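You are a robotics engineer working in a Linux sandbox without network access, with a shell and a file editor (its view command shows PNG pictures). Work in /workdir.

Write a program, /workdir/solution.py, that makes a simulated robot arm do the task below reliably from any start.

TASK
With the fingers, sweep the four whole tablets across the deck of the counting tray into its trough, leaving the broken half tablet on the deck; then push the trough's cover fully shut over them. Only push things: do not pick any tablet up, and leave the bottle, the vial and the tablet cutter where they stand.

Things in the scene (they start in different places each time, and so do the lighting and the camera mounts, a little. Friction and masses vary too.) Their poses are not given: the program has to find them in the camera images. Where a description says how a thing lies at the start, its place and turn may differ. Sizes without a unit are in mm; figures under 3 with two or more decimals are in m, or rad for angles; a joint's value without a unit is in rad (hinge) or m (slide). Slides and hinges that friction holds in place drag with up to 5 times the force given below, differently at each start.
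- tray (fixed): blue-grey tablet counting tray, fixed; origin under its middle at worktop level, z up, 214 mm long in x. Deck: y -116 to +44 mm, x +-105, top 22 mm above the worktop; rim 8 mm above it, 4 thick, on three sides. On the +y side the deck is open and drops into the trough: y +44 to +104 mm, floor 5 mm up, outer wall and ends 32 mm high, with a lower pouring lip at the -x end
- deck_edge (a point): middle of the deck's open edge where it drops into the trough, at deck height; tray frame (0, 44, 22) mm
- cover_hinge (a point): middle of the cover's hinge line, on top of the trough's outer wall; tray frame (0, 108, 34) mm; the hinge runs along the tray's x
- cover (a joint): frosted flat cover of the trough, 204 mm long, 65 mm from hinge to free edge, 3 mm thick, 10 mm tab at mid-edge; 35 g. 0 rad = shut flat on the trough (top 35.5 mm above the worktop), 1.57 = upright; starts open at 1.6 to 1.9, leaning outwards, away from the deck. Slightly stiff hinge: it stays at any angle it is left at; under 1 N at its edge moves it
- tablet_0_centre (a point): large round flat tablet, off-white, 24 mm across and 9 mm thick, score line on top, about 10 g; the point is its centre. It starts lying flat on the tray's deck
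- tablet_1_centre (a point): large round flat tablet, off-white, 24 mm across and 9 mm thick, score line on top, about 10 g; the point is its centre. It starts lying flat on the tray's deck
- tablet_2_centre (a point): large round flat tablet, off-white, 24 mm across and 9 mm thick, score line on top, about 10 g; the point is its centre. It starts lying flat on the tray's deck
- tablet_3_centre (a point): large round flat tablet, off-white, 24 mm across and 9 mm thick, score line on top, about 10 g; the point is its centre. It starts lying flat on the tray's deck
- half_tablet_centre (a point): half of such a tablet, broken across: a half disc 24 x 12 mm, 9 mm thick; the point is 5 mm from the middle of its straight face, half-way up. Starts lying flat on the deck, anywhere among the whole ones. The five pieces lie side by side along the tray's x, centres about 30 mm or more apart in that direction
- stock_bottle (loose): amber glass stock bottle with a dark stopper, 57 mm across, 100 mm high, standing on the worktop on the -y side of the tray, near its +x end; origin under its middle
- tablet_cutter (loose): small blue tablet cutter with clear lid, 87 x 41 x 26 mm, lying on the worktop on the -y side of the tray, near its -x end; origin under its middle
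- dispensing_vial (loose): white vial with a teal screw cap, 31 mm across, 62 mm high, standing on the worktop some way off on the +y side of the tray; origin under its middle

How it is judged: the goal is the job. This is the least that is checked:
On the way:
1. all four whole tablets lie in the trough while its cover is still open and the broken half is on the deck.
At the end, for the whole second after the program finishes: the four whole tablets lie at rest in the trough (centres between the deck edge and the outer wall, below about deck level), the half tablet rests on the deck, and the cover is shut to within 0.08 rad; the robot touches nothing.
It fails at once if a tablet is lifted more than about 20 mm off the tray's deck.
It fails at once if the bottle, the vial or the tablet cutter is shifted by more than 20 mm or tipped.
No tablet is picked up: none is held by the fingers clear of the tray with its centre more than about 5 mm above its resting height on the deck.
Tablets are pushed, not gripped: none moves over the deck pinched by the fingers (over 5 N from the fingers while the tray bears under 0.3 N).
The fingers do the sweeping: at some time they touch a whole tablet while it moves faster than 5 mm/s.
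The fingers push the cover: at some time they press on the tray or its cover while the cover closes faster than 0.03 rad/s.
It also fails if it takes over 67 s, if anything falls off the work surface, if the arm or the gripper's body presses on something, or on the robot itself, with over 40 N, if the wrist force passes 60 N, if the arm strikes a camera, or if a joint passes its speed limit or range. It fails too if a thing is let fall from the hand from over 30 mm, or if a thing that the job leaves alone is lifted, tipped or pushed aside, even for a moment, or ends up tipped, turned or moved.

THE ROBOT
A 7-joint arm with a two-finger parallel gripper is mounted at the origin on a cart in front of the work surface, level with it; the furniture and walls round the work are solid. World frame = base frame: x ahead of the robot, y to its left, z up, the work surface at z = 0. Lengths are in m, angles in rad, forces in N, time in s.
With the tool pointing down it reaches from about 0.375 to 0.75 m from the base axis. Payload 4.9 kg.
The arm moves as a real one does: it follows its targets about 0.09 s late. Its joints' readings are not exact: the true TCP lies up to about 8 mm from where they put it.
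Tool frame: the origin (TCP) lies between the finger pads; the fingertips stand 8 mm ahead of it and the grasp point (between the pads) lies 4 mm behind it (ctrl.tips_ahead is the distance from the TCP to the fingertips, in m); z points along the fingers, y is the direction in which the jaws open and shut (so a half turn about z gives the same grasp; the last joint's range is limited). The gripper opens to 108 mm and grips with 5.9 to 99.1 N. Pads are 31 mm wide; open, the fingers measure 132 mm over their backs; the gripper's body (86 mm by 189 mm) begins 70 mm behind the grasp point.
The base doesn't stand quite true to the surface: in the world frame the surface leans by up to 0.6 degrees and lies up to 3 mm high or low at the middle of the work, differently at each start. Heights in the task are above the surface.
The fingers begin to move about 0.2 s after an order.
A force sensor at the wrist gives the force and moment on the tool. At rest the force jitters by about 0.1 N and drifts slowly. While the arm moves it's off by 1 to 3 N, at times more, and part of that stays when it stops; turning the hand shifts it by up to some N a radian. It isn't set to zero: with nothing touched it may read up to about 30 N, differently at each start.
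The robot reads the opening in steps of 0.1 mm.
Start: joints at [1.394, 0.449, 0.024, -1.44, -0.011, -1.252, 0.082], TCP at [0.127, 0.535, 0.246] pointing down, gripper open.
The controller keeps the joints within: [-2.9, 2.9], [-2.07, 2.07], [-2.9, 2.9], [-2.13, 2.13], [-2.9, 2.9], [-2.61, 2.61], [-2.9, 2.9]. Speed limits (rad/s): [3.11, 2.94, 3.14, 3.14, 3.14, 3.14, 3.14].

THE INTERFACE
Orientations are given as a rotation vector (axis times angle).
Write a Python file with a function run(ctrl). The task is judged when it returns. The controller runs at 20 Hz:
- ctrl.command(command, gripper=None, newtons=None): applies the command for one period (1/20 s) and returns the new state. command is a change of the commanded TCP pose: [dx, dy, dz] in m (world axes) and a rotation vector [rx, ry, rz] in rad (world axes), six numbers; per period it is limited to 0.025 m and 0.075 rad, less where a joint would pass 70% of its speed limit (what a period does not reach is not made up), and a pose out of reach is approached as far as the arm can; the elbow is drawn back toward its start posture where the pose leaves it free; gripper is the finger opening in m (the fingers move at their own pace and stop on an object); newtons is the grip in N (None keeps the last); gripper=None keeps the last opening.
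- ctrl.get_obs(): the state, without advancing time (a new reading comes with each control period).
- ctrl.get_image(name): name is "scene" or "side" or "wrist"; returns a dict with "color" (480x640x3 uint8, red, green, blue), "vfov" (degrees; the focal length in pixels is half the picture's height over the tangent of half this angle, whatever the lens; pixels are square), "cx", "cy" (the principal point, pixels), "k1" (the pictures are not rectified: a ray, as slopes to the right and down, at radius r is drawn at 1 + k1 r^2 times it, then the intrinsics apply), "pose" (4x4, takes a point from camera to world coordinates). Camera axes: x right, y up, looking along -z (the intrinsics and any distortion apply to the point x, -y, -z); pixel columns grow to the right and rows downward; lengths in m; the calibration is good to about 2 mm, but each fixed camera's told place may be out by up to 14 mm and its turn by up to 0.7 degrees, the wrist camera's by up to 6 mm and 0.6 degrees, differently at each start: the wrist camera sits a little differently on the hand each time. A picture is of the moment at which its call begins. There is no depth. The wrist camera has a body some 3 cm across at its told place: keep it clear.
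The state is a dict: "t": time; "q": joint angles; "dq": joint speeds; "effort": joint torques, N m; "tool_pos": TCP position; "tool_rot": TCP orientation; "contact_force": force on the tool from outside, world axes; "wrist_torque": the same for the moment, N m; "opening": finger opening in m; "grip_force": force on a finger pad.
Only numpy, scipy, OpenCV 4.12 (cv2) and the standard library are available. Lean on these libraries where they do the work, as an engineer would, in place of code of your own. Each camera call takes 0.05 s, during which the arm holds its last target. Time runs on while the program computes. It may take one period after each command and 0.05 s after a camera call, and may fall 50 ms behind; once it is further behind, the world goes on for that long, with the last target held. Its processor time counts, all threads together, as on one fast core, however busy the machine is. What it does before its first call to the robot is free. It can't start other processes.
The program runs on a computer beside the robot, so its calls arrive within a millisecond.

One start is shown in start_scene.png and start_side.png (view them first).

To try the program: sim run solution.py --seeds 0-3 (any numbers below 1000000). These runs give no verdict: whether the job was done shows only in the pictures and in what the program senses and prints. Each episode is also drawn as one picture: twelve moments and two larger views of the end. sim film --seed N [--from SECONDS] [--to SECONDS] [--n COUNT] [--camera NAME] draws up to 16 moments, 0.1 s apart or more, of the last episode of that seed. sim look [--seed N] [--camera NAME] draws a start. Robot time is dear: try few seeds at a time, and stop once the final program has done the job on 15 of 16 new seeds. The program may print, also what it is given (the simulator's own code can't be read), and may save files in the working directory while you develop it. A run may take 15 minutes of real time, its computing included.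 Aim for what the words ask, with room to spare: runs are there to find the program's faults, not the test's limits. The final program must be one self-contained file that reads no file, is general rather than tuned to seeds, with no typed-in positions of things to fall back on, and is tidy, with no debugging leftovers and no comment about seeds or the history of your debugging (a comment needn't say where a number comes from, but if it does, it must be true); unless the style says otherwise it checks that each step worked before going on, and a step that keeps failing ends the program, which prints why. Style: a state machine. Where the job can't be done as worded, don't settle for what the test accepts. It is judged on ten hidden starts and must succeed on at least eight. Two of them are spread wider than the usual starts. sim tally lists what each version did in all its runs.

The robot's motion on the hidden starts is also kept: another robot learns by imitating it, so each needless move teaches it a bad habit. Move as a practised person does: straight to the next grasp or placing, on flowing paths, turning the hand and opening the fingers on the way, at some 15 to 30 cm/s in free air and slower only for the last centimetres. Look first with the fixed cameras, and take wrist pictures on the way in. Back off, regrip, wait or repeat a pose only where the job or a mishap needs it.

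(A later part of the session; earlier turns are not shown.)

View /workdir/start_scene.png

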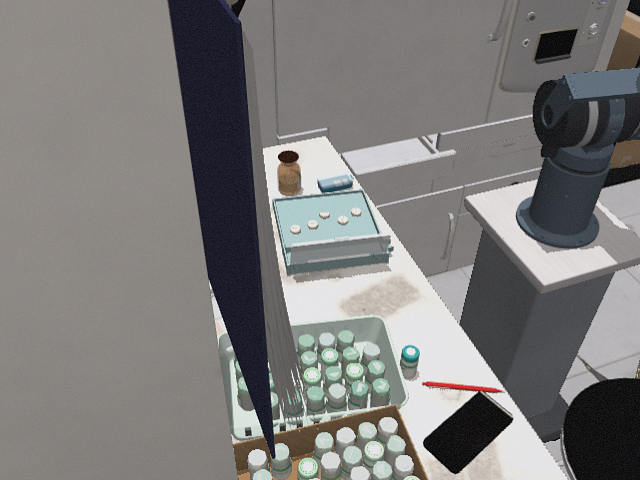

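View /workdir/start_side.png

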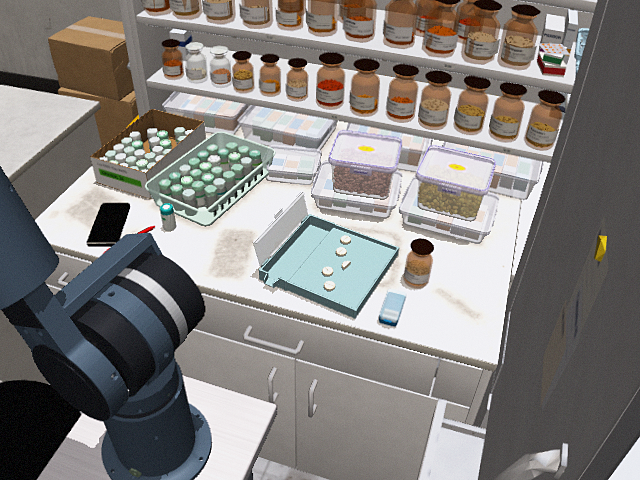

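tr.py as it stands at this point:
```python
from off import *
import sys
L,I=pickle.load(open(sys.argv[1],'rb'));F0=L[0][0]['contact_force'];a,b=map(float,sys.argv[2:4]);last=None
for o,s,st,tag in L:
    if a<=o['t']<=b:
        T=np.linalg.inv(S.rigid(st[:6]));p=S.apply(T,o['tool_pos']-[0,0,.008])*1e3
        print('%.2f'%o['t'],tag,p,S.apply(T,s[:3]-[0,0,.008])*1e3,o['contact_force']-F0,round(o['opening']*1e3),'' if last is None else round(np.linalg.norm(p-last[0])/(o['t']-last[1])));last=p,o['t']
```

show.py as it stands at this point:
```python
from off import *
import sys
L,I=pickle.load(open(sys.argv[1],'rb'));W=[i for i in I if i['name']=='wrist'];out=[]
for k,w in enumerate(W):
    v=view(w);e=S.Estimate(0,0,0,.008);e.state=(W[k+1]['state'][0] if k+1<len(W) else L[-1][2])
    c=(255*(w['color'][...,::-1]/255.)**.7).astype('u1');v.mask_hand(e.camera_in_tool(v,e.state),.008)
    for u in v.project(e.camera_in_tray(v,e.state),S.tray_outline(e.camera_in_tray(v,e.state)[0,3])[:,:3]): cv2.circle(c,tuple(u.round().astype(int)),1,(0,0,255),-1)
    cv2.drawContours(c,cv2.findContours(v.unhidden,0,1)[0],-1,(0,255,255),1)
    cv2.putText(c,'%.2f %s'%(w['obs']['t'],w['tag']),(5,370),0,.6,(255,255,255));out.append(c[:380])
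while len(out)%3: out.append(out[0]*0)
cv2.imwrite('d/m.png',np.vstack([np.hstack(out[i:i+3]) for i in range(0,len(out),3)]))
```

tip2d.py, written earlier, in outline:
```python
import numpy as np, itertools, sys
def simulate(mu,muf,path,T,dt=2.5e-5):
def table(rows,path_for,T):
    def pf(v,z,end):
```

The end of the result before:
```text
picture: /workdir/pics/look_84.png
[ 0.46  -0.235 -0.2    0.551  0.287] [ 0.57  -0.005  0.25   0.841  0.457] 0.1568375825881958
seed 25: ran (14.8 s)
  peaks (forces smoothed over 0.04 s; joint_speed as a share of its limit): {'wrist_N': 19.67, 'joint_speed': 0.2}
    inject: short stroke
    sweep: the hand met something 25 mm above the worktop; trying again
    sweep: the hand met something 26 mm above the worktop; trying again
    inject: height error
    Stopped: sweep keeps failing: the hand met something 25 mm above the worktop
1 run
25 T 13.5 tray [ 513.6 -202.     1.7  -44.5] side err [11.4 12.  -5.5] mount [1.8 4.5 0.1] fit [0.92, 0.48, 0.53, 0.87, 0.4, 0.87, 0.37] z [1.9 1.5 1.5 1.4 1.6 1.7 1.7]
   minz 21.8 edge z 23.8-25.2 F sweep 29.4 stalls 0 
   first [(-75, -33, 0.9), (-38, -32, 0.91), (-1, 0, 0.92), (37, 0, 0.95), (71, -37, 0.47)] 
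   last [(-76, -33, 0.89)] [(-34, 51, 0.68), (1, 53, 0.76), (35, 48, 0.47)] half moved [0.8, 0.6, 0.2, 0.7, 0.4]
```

```bash
cd /workdir; python3 tr.py d/r_406738.pkl 4.9 6.7; echo;python3 tr.py d/r_406738.pkl 9 10.2; echo; python3 tr.py d/r_406738.pkl 12.2 13.2; python3 show.py d/r_406738.pkl
```

View /workdir/d/m.png

```text
4.90 sweep [ 35.  -32.4  29.7] [ 35.  -19.7  25.7] [ 0.5 -1.8 -0.9] 3 
4.95 sweep [ 34.4 -26.7  27.2] [ 35.  -11.5  25. ] [ 0.1 -1.5 -0.1] 3 125
5.00 sweep [ 34.  -18.7  25.4] [35.  -2.  25.4] [-0.4 -1.3 -0.3] 3 163
5.05 sweep [34.  -9.3 24.8] [35.   6.  26.3] [ 0.1 -0.5 -0.1] 3 188
5.10 sweep [34.3  0.4 25.4] [35.  12.5 27.7] [ 0.  -0.1 -0.5] 3 194
5.15 sweep [34.9  9.  26.8] [35.  17.5 29.5] [-0.1  0.2  0. ] 3 175
5.20 sweep [35.4 15.8 28.8] [35.  23.7 31.8] [-0.1  1.  -0.2] 3 142
5.25 sweep [35.7 21.3 31. ] [35. 30. 34.] [0.1 0.3 0.5] 3 119
5.30 sweep [36.  26.6 33.3] [35.  36.3 36.3] [ 0.5 -0.4  0.1] 3 116
5.35 sweep [35.8 32.2 35.5] [35.  42.5 38.5] [ 1.   0.  -0.9] 3 121
5.40 sweep [35.5 38.2 37.7] [34.  44.9 40.3] [ 1.   0.9 -0.1] 3 126
5.45 sweep [35.2 43.  39.8] [31.9 43.4 41.6] [ 1.4  1.5 -0.6] 3 106
5.50 sweep [34.1 45.2 41.4] [28.8 38.  42.5] [ 1.2  2.  -0.3] 3 58
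5.55 sweep [31.8 43.5 42.6] [24.7 28.8 43. ] [1.2 2.5 0.4] 3 61
5.60 sweep [28.3 37.4 43.3] [19.5 15.7 43. ] [ 0.7  2.7 -0.4] 3 142
5.65 sweep [23.9 26.9 43.6] [14.4  2.5 43. ] [0.5 2.  0.8] 3 227
5.70 sweep [18.6 13.8 43.7] [  9.2 -10.6  43. ] [ 0.5 -0.   0.6] 3 283
5.75 sweep [13.2 -0.2 43.7] [  5.1 -21.1  42.2] [ 0.8 -0.7 -0.2] 3 301
5.80 sweep [  8.  -13.4  43.4] [  2.  -28.9  40.6] [-0.5 -1.7  0.3] 3 283
5.90 sweep [  1.5 -30.5  42.2] [  0.2 -34.1  38.3] [-1.2 -1.4  0.4] 3 183
5.95 sweep [  0.6 -33.8  41.1] [ -0.9 -36.7  35.4] [-0.  -0.2  0.3] 3 71
6.00 sweep [  0.1 -35.9  39. ] [ -0.9 -36.7  31.8] [ 0.  -0.4  0.6] 3 61
6.05 sweep [ -0.2 -36.7  35.8] [ -1.  -33.9  29. ] [-0.3 -0.3 -0.1] 3 67
6.10 sweep [ -0.7 -35.6  32. ] [ -1.  -28.2  27. ] [-0.4 -1.2 -0.5] 3 78
6.15 sweep [ -1.4 -32.2  28.6] [ -1.1 -19.7  25.7] [-0.2 -1.3 -0.6] 3 98
6.20 sweep [ -1.9 -25.8  26.1] [-1.1 -8.3 25. ] [-0.1 -1.3 -0.2] 3 137
6.25 sweep [ -2.1 -16.3  24.4] [-1.1  6.  25. ] [ 0.6 -1.2 -0.1] 3 194
6.30 sweep [-2.  -3.8 23.5] [-1.1 20.2 25. ] [ 0.  -1.5 -0. ] 3 250
6.35 sweep [-1.9 10.4 23.5] [-1.1 34.5 25. ] [ 0.6 -0.2 -1.4] 3 283
6.40 sweep [-1.6 25.2 23.8] [-1.1 45.9 25. ] [ 0.2  0.6 -0.4] 3 296
6.45 sweep [-1.3 39.  24.2] [-1.1 53.9 26.2] [ 0.6  1.6 -0.1] 3 277
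6.50 sweep [-1.  50.1 25.1] [-1.1 58.5 28.6] [-0.6 -5.6 14.6] 3 222
6.55 sweep [-0.1 56.8 27.1] [-1.  50.1 27.1] [-0.2  1.4  7.8] 3 141
6.60 sweep [ 0.5 58.3 28.3] [-1.  50.1 31.1] [0.8 1.  2.8] 3 39
6.65 survey [-0.5 56.4 29.1] [-1.  50.  37.2] [ 0.4 -0.2 -1.6] 3 45
6.70 survey [-2.1 54.  32. ] [-1.  50.  45.3] [-0.1 -0.7 -1.7] 3 81

9.00 sweep [-40.2 -66.   55.1] [-38.  -68.6  44.8] [ 0.5  0.2 -1.1] 3 
9.10 sweep [-39.7 -68.2  43.6] [-38.1 -68.6  39.2] [ 0.5 -0.5 -1.5] 3 118
9.15 sweep [-39.1 -68.5  40.8] [-38.1 -68.5  34.2] [ 0.3  0.1 -0. ] 3 56
9.20 sweep [-38.1 -68.6  37.8] [-38.1 -65.6  30.7] [ 0.8 -0.5  0.3] 3 63
9.25 sweep [-37.9 -67.7  34.3] [-38.1 -59.7  27.9] [ 0.4 -0.9 -0.2] 3 74
9.30 sweep [-38.3 -64.4  30.7] [-38.1 -50.9  26. ] [ 0.2 -1.9 -0.9] 3 97
9.35 sweep [-38.6 -57.7  27.7] [-38.1 -39.2  25. ] [ 0.5 -1.5 -0.4] 3 147
9.40 sweep [-38.9 -47.9  25.4] [-38.1 -24.6  25. ] [ 0.3 -2.8 -0. ] 3 201
9.45 sweep [-39.  -35.4  24.3] [-38.1 -10.   25. ] [ 0.1 -2.3  0.4] 3 251
9.50 sweep [-38.9 -21.1  24.1] [-38.1   4.6  25. ] [ 0.2 -0.  -0.1] 3 287
9.55 sweep [-38.6  -6.   24.4] [-38.1  19.2  25. ] [-0.5  0.3 -1.9] 3 302
9.60 sweep [-38.2   9.2  24.8] [-38.1  33.8  25. ] [ 0.4  0.3 -0.6] 3 303
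9.65 sweep [-38.  24.  25.] [-38.1  45.5  25. ] [-0.1  0.5 -0.3] 3 297
9.70 sweep [-37.9  37.7  25.2] [-38.1  53.7  26.2] [-0.1  1.2  0. ] 3 275
9.75 sweep [-37.8  48.8  25.9] [-38.1  58.5  28.6] [-0.7 -4.8 10.9] 3 222
9.80 sweep [-37.1  55.7  27.7] [-37.8  48.8  27.9] [0.3 2.4 4.4] 3 144
9.85 sweep [-36.7  57.   28.9] [-37.9  48.8  31.9] [0.7 1.7 0.2] 3 36
9.90 survey [-37.6  54.3  30.2] [-37.9  48.8  38.2] [ 0.3  0.3 -1.3] 3 61
9.95 survey [-38.9  51.5  33.4] [-37.9  48.8  46.9] [-0.  -0.7 -2.1] 3 89
10.00 survey [-39.6  49.8  39.6] [-38.   48.7  57.9] [ 0.3 -0.5 -1.7] 3 129
10.05 survey [-39.8  49.   48.6] [-38.1  48.7  69.2] [-0.3 -0.1 -1. ] 3 181
10.10 survey [-39.6  48.5  59.6] [-38.1  48.7  80.8] [-0.1  0.6 -0.5] 3 220
10.15 survey [-39.2  48.2  71.5] [-38.2  48.6  92.4] [ 0.9  0.5 -1. ] 3 238
10.20 survey [-38.9  48.   83.6] [-38.3  48.6 104.1] [ 0.9  0.1 -1.3] 3 243

12.25 sweep [-76.7 -69.3  44.7] [-75.3 -70.1  39.4] [-0.7  0.2 -0.8] 3 
12.30 sweep [-76.1 -69.6  41.6] [-75.4 -70.1  34.6] [-0.3  0.3 -0.1] 3 62
12.35 sweep [-75.2 -70.1  38.4] [-75.5 -70.2  30.4] [ 0.7 -0.8 -0. ] 3 67
12.40 sweep [-74.8 -70.1  34.6] [-75.6 -67.6  26.9] [ 1.  -0.7 -0. ] 3 76
12.45 sweep [-75.1 -69.2  30.6] [-75.8 -62.3  24.2] [ 0.6 -1.1 -0.5] 3 84
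12.50 sweep [-75.8 -66.1  26.8] [-75.8 -54.3  22.4] [ 0.2 -1.5 -0.5] 3 98
12.55 sweep [-76.3 -60.1  23.8] [-75.9 -43.7  21.5] [ 0.4 -1.9 -0. ] 3 135
12.60 sweep [-76.6 -51.6  21.8] [-75.9 -30.3  21.5] [ -4.6 -18.4  22.3] 3 174
12.65 sweep [-75.8 -43.9  22. ] [-76.6 -51.6  23.8] [1.1 1.5 0.1] 3 154
12.70 sweep [-76.4 -40.2  23. ] [-76.6 -51.6  27.8] [-0.5  3.4 -0.9] 3 77
12.75 sweep [-76.2 -44.   25.2] [-76.7 -51.6  34. ] [ 1.  -0.1 -1.3] 3 88
12.80 sweep [-76.5 -48.6  29.2] [-76.7 -51.7  42.4] [ 1.2 -1.1 -1.3] 3 122
12.85 sweep [-77.5 -50.8  35.5] [-76.8 -51.7  53. ] [ 0.7 -1.2 -1.2] 3 135
12.90 sweep [-78.1 -51.5  44.2] [-76.8 -51.7  63.8] [-0.1 -0.5 -0.5] 3 176
12.95 sweep [-78.  -51.8  54.8] [-76.9 -51.7  74.8] [-0.4 -0.1 -1. ] 3 211
13.00 sweep [-77.6 -52.1  66.1] [-77.  -51.8  85.8] [ 0.4 -0.4 -0.5] 3 227
13.05 sweep [-77.3 -52.3  77.6] [-77.  -51.8  96.7] [-0.  -0.   0.3] 3 230
13.10 sweep [-77.2 -52.4  89. ] [-77.1 -51.8 107.7] [ 0.  -0.1 -0.3] 3 227
13.15 sweep [-77.2 -52.4 100.1] [-77.1 -51.9 118.7] [ 0.6  0.2 -0.5] 3 223
13.20 sweep [-77.2 -52.4 111.1] [-77.2 -51.9 127.5] [0.5 1.2 0.6] 3 219
```

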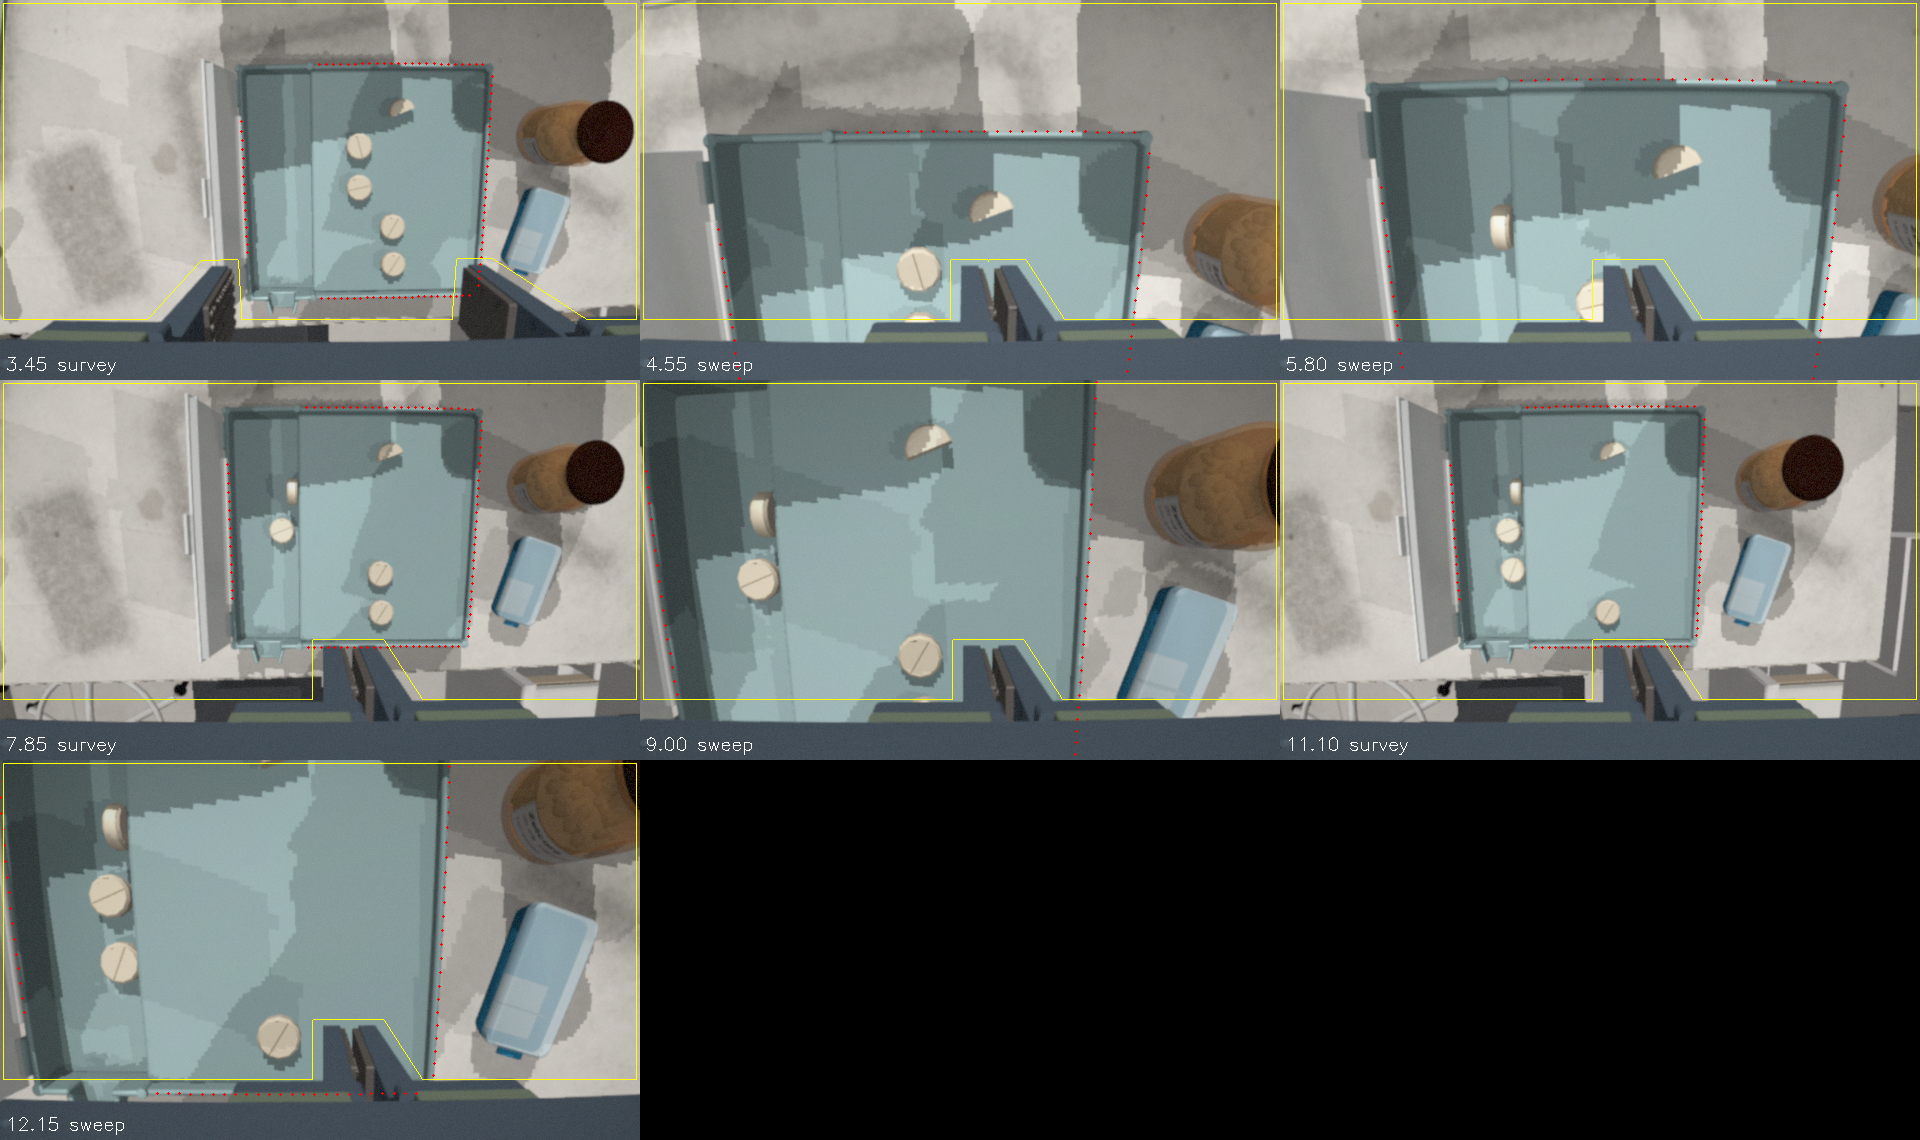

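```bash
cd /workdir; cat > tip3.py <<'E'
import tip2d, numpy as np, itertools, sys
from tip2d import simulate
from scipy.signal import lsim
FR=[(.3,.6),(.45,1.),(.6,.6),(.6,1.),(.8,.8),(.8,1.2),(1.,1.),(1.2,1.2),(1.5,1.5),(.8,.5),(1.1,.7)]
ts=np.arange(0,1.6,.001)
def traj(ref):
    ref=np.r_[[ref[0]]*4,ref,[ref[-1]]*40];cmd=np.convolve(ref,np.ones(5)/5,'valid');u=np.interp(ts,np.arange(len(cmd))*.05,cmd.real)+1j*np.interp(ts,np.arange(len(cmd))*.05,cmd.imag)-ref[0]
    y=lsim(([400],[1,30,400]),u.real,ts)[1]+1j*lsim(([400],[1,30,400]),u.imag,ts)[1]+ref[0];i=np.argmax(y.real>22)
    return np.r_[y[i:],[y[-1]]*i]/1e3
def table(rows,mk,T=.7):
    tr=[traj(mk(*r)) for r in rows];n=len(FR);Y=np.repeat(np.array(tr),n,0);f=np.tile(np.array(FR),(len(rows),1))
    def path(t):
        i=int(t*1e3+1e-9);a=t*1e3-i;return Y[:,i]*(1-a)+Y[:,i+1]*a
    p,th,pk=simulate(f[:,0],f[:,1],path,T)
    print(' '*24,'   '.join('%-10s'%(x,) for x in FR))
    for i,r in enumerate(rows):
        y=tr[i]*1e3;k=y.real.argmax()
        print('%-24s'%(r,),'|'.join('%4d %2d %4s'%(-th[j],p[j].real*1e3,('%2dN'%pk[j]) if pk[j]>3 else '') +' ' for j in range(i*n,i*n+n)),np.interp([44,52,60],y.real[:k+1],y.imag[:k+1]).round(1),round(y.real.max()))
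def mk(v,z,end,wait,vz=140):
    n=round((end+30)/(v*50));s=np.linspace(end-n*v*50,end,n+1)+1j*z
    s=np.r_[s,[end+1j*z]*12];k=np.arange(len(s))-(n+wait)
    return s+1j*np.clip(k*vz*.05,0,18)
if __name__=='__main__':
    table(list(itertools.product([.28,.36,.44],[24,25.3],[68,75],[1,0,-1])),mk)
E
sed -i 's/ch=.0001/ch=.0008/' tip2d.py; python3 tip3.py
```

```text
                         (0.3, 0.6)   (0.45, 1.0)   (0.6, 0.6)   (0.6, 1.0)   (0.8, 0.8)   (0.8, 1.2)   (1.0, 1.0)   (1.2, 1.2)   (1.5, 1.5)   (0.8, 0.5)   (1.1, 0.7)
(0.28, 24, 68, 1)           0 66      |   0 65      |   0 60      |   0 63      |   0 58      |   0 62      |   0 59      |   0 57      |   0 56      |   0 57      |   0 57       [24.1 24.6 26.2] 68
(0.28, 24, 68, 0)           0 66      |   0 63      |   0 57      |   0 58      |   0 56      |   0 56      |   0 56      |  11 56      |  14 56      |   0 56      |   8 56       [24.9 26.3 28.9] 68
(0.28, 24, 68, -1)          0 64      |   0 60      |   0 56      |   0 56      |  30 56      |  30 56      |  33 56      |  34 55      |  35 55      |  29 56      |  33 56       [26.8 28.9 32.3] 68
(0.28, 24, 75, 1)           0 68      |   0 67      |   0 63      |   0 66      |   0 62      |   0 66      |   0 62      |   0 60      |   0 58      |   0 58      |   0 60       [24.  24.2 24.8] 75
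(0.28, 24, 75, 0)           0 68      |   0 66      |   0 61      |   0 64      |   0 59      |   0 59      |   0 58      |   0 57      |   0 57      |   0 58      |   0 57       [24.4 25.1 26.5] 75
(0.28, 24, 75, -1)          0 66      |   0 63      |   0 56      |   0 56      |   0 56      |   0 56      |  17 56      |  21 56      |  22 56      |   0 56      |  19 56       [25.6 27.  29.3] 75
(0.28, 25.3, 68, 1)         0 65      |   0 63      |   0 57      |   0 61      |   0 57      |   0 59      |   0 57      |   0 56   5N |  90 67   7N |   0 56      |   0 56       [25.4 25.9 27.5] 68
(0.28, 25.3, 68, 0)         0 65      |   0 62      |   0 56      |   0 57      |   0 56      |   0 56      |  12 56      |  17 56      |  21 56      |   0 56      |  15 56       [26.2 27.6 30.2] 68
(0.28, 25.3, 68, -1)        0 63      |   0 58      |  26 56      |  27 56      |  33 56      |  34 56      |  36 55      |  37 55      |  38 55      |  33 56      |  36 55       [28.1 30.2 33.6] 68
(0.28, 25.3, 75, 1)         0 67      |   0 65      |   0 60      |   0 64      |   0 58      |   0 59      |   0 58      |  90 73  12N | 180 84  15N |   0 57      |   0 57       [25.3 25.5 26.1] 75
(0.28, 25.3, 75, 0)         0 67      |   0 65      |   0 60      |   0 62      |   0 58      |   0 58      |   0 57      |   0 56      | 180 87   5N |   0 56      |   0 57       [25.7 26.4 27.8] 75
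(0.28, 25.3, 75, -1)        0 66      |   0 62      |   0 56      |   0 56      |   0 56      |   0 56      |  21 56      |  24 56      |  26 56      |  13 56      |  23 56       [26.9 28.3 30.6] 75
(0.36, 24, 68, 1)           0 69      |   0 66      |   0 62      |   0 64      |   0 59      |   0 59      |   0 58      |   0 57      |   0 57      |   0 58      |   0 58       [24.4 25.2 26.9] 69
(0.36, 24, 68, 0)           0 68      |   0 64      |   0 58      |   0 57      |   0 56      |   0 56      |  12 56      |  17 56      |  20 56      |   0 56      |  15 56       [25.8 27.3 29.9] 69
(0.36, 24, 68, -1)          0 66      |   0 61      |   0 56      |   0 56      |  29 56      |  30 56      |  33 56      |  35 55      |  36 55      |  29 56      |  34 55       [28.2 30.3 33.4] 69
(0.36, 24, 75, 1)           0 72      |   0 70      |   0 66      |   0 68      |   0 65      |   0 66      |   0 62      |   0 61      |   0 60      |   0 61      |   0 61       [24.1 24.5 25.3] 76
(0.36, 24, 75, 0)           0 71      |   0 68      |   0 64      |   0 64      |   0 59      |   0 59      |   0 58      |   0 57      |   0 56      |   0 59      |   0 57       [24.9 25.9 27.5] 76
(0.36, 24, 75, -1)          0 70      |   0 65      |   0 57      |   0 57      |   0 56      |   0 56      |  16 56      |  21 56      |  23 56      |   0 56      |  18 56       [26.8 28.4 30.6] 76
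(0.36, 25.3, 68, 1)         0 68      |   0 66      |   0 61      |   0 63      |   0 58      |   0 59      |   0 58      |   0 57      |   0 56      |   0 57      |   0 57       [25.7 26.5 28.2] 69
(0.36, 25.3, 68, 0)         0 67      |   0 63      |   0 56      |   0 56      |   0 56      |   0 56      |  18 56      |  21 56      |  23 56      |   0 56      |  20 56       [27.1 28.6 31.2] 69
(0.36, 25.3, 68, -1)        0 66      |   0 60      |  23 56      |  26 56      |  33 56      |  34 56      |  36 55      |  38 55      |  39 55      |  33 56      |  37 55       [29.5 31.6 34.7] 69
(0.36, 25.3, 75, 1)         0 71      |   0 68      |   0 64      |   0 67      |   0 61      |   0 64      |   0 60      |   0 59      |  92 74   7N |   0 59      |   0 59       [25.4 25.8 26.6] 76
(0.36, 25.3, 75, 0)         0 71      |   0 67      |   0 62      |   0 63      |   0 58      |   0 58      |   0 57      |   0 56      |   0 56      |   0 58      |   0 57       [26.2 27.2 28.8] 76
(0.36, 25.3, 75, -1)        0 69      |   0 64      |   0 56      |   0 56      |   0 56      |   0 56      |  21 56      |  24 56      |  26 56      |   0 56      |  23 56       [28.1 29.7 31.9] 76
(0.44, 24, 68, 1)           0 71      |   0 67      |   0 63      |   0 63      |   0 59      |   0 59      |   0 58      |   0 57      |   0 56      |   0 59      |   0 57       [24.8 25.7 27.5] 69
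(0.44, 24, 68, 0)           0 69      |   0 65      |   0 57      |   0 57      |   0 56      |   0 56      |  16 56      |  20 56      |  23 56      |   0 56      |  18 56       [26.5 28.1 30.6] 69
(0.44, 24, 68, -1)          0 68      |   0 62      |   0 56      |   0 56      |  29 56      |  29 56      |  33 56      |  35 55      |  37 55      |  29 56      |  34 55       [29.3 31.4 34.2] 69
(0.44, 24, 75, 1)           0 76      |   0 72      |   0 68      |   0 70      |   0 64      |   0 64      |   0 61      |   0 60      |   0 60      |   0 62      |   0 61       [24.4 24.9 25.8] 76
(0.44, 24, 75, 0)           0 75      |   0 69      |   0 65      |   0 65      |   0 59      |   0 59      |   0 57      |   0 57      |   0 56      |   0 59      |   0 57       [25.6 26.7 28.3] 76
(0.44, 24, 75, -1)          0 73      |   0 67      |   0 60      |   0 59      |   0 56      |   0 56      |  10 56      |  18 56      |  22 56      |   0 56      |  15 56       [27.9 29.5 31.6] 76
(0.44, 25.3, 68, 1)         0 70      |   0 66      |   0 62      |   0 63      |   0 58      |   0 58      |   0 57      |   0 57      |   0 56      |   0 57      |   0 57       [26.1 27.  28.8] 69
(0.44, 25.3, 68, 0)         0 69      |   0 64      |   0 56      |   0 56      |   0 56      |   0 56      |  21 56      |  24 56      |  26 56      |   0 56      |  23 56       [27.8 29.4 31.9] 69
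(0.44, 25.3, 68, -1)        0 67      |   0 60      |  23 56      |  25 56      |  33 56      |  33 56      |  36 55      |  38 55      |  40 55      |  33 56      |  37 55       [30.6 32.7 35.5] 69
(0.44, 25.3, 75, 1)         0 75      |   0 71      |   0 67      |   0 69      |   0 62      |   0 63      |   0 61      |   0 60      |   0 59      |   0 61      |   0 60       [25.7 26.2 27.1] 76
(0.44, 25.3, 75, 0)         0 74      |   0 69      |   0 64      |   0 64      |   0 58      |   0 58      |   0 57      |   0 56      |   0 56      |   0 58      |   0 57       [26.9 28.  29.6] 76
(0.44, 25.3, 75, -1)        0 72      |   0 66      |   0 57      |   0 57      |   0 56      |   0 56      |  18 56      |  22 56      |  25 56      |   0 56      |  20 56       [29.2 30.8 32.9] 76
```

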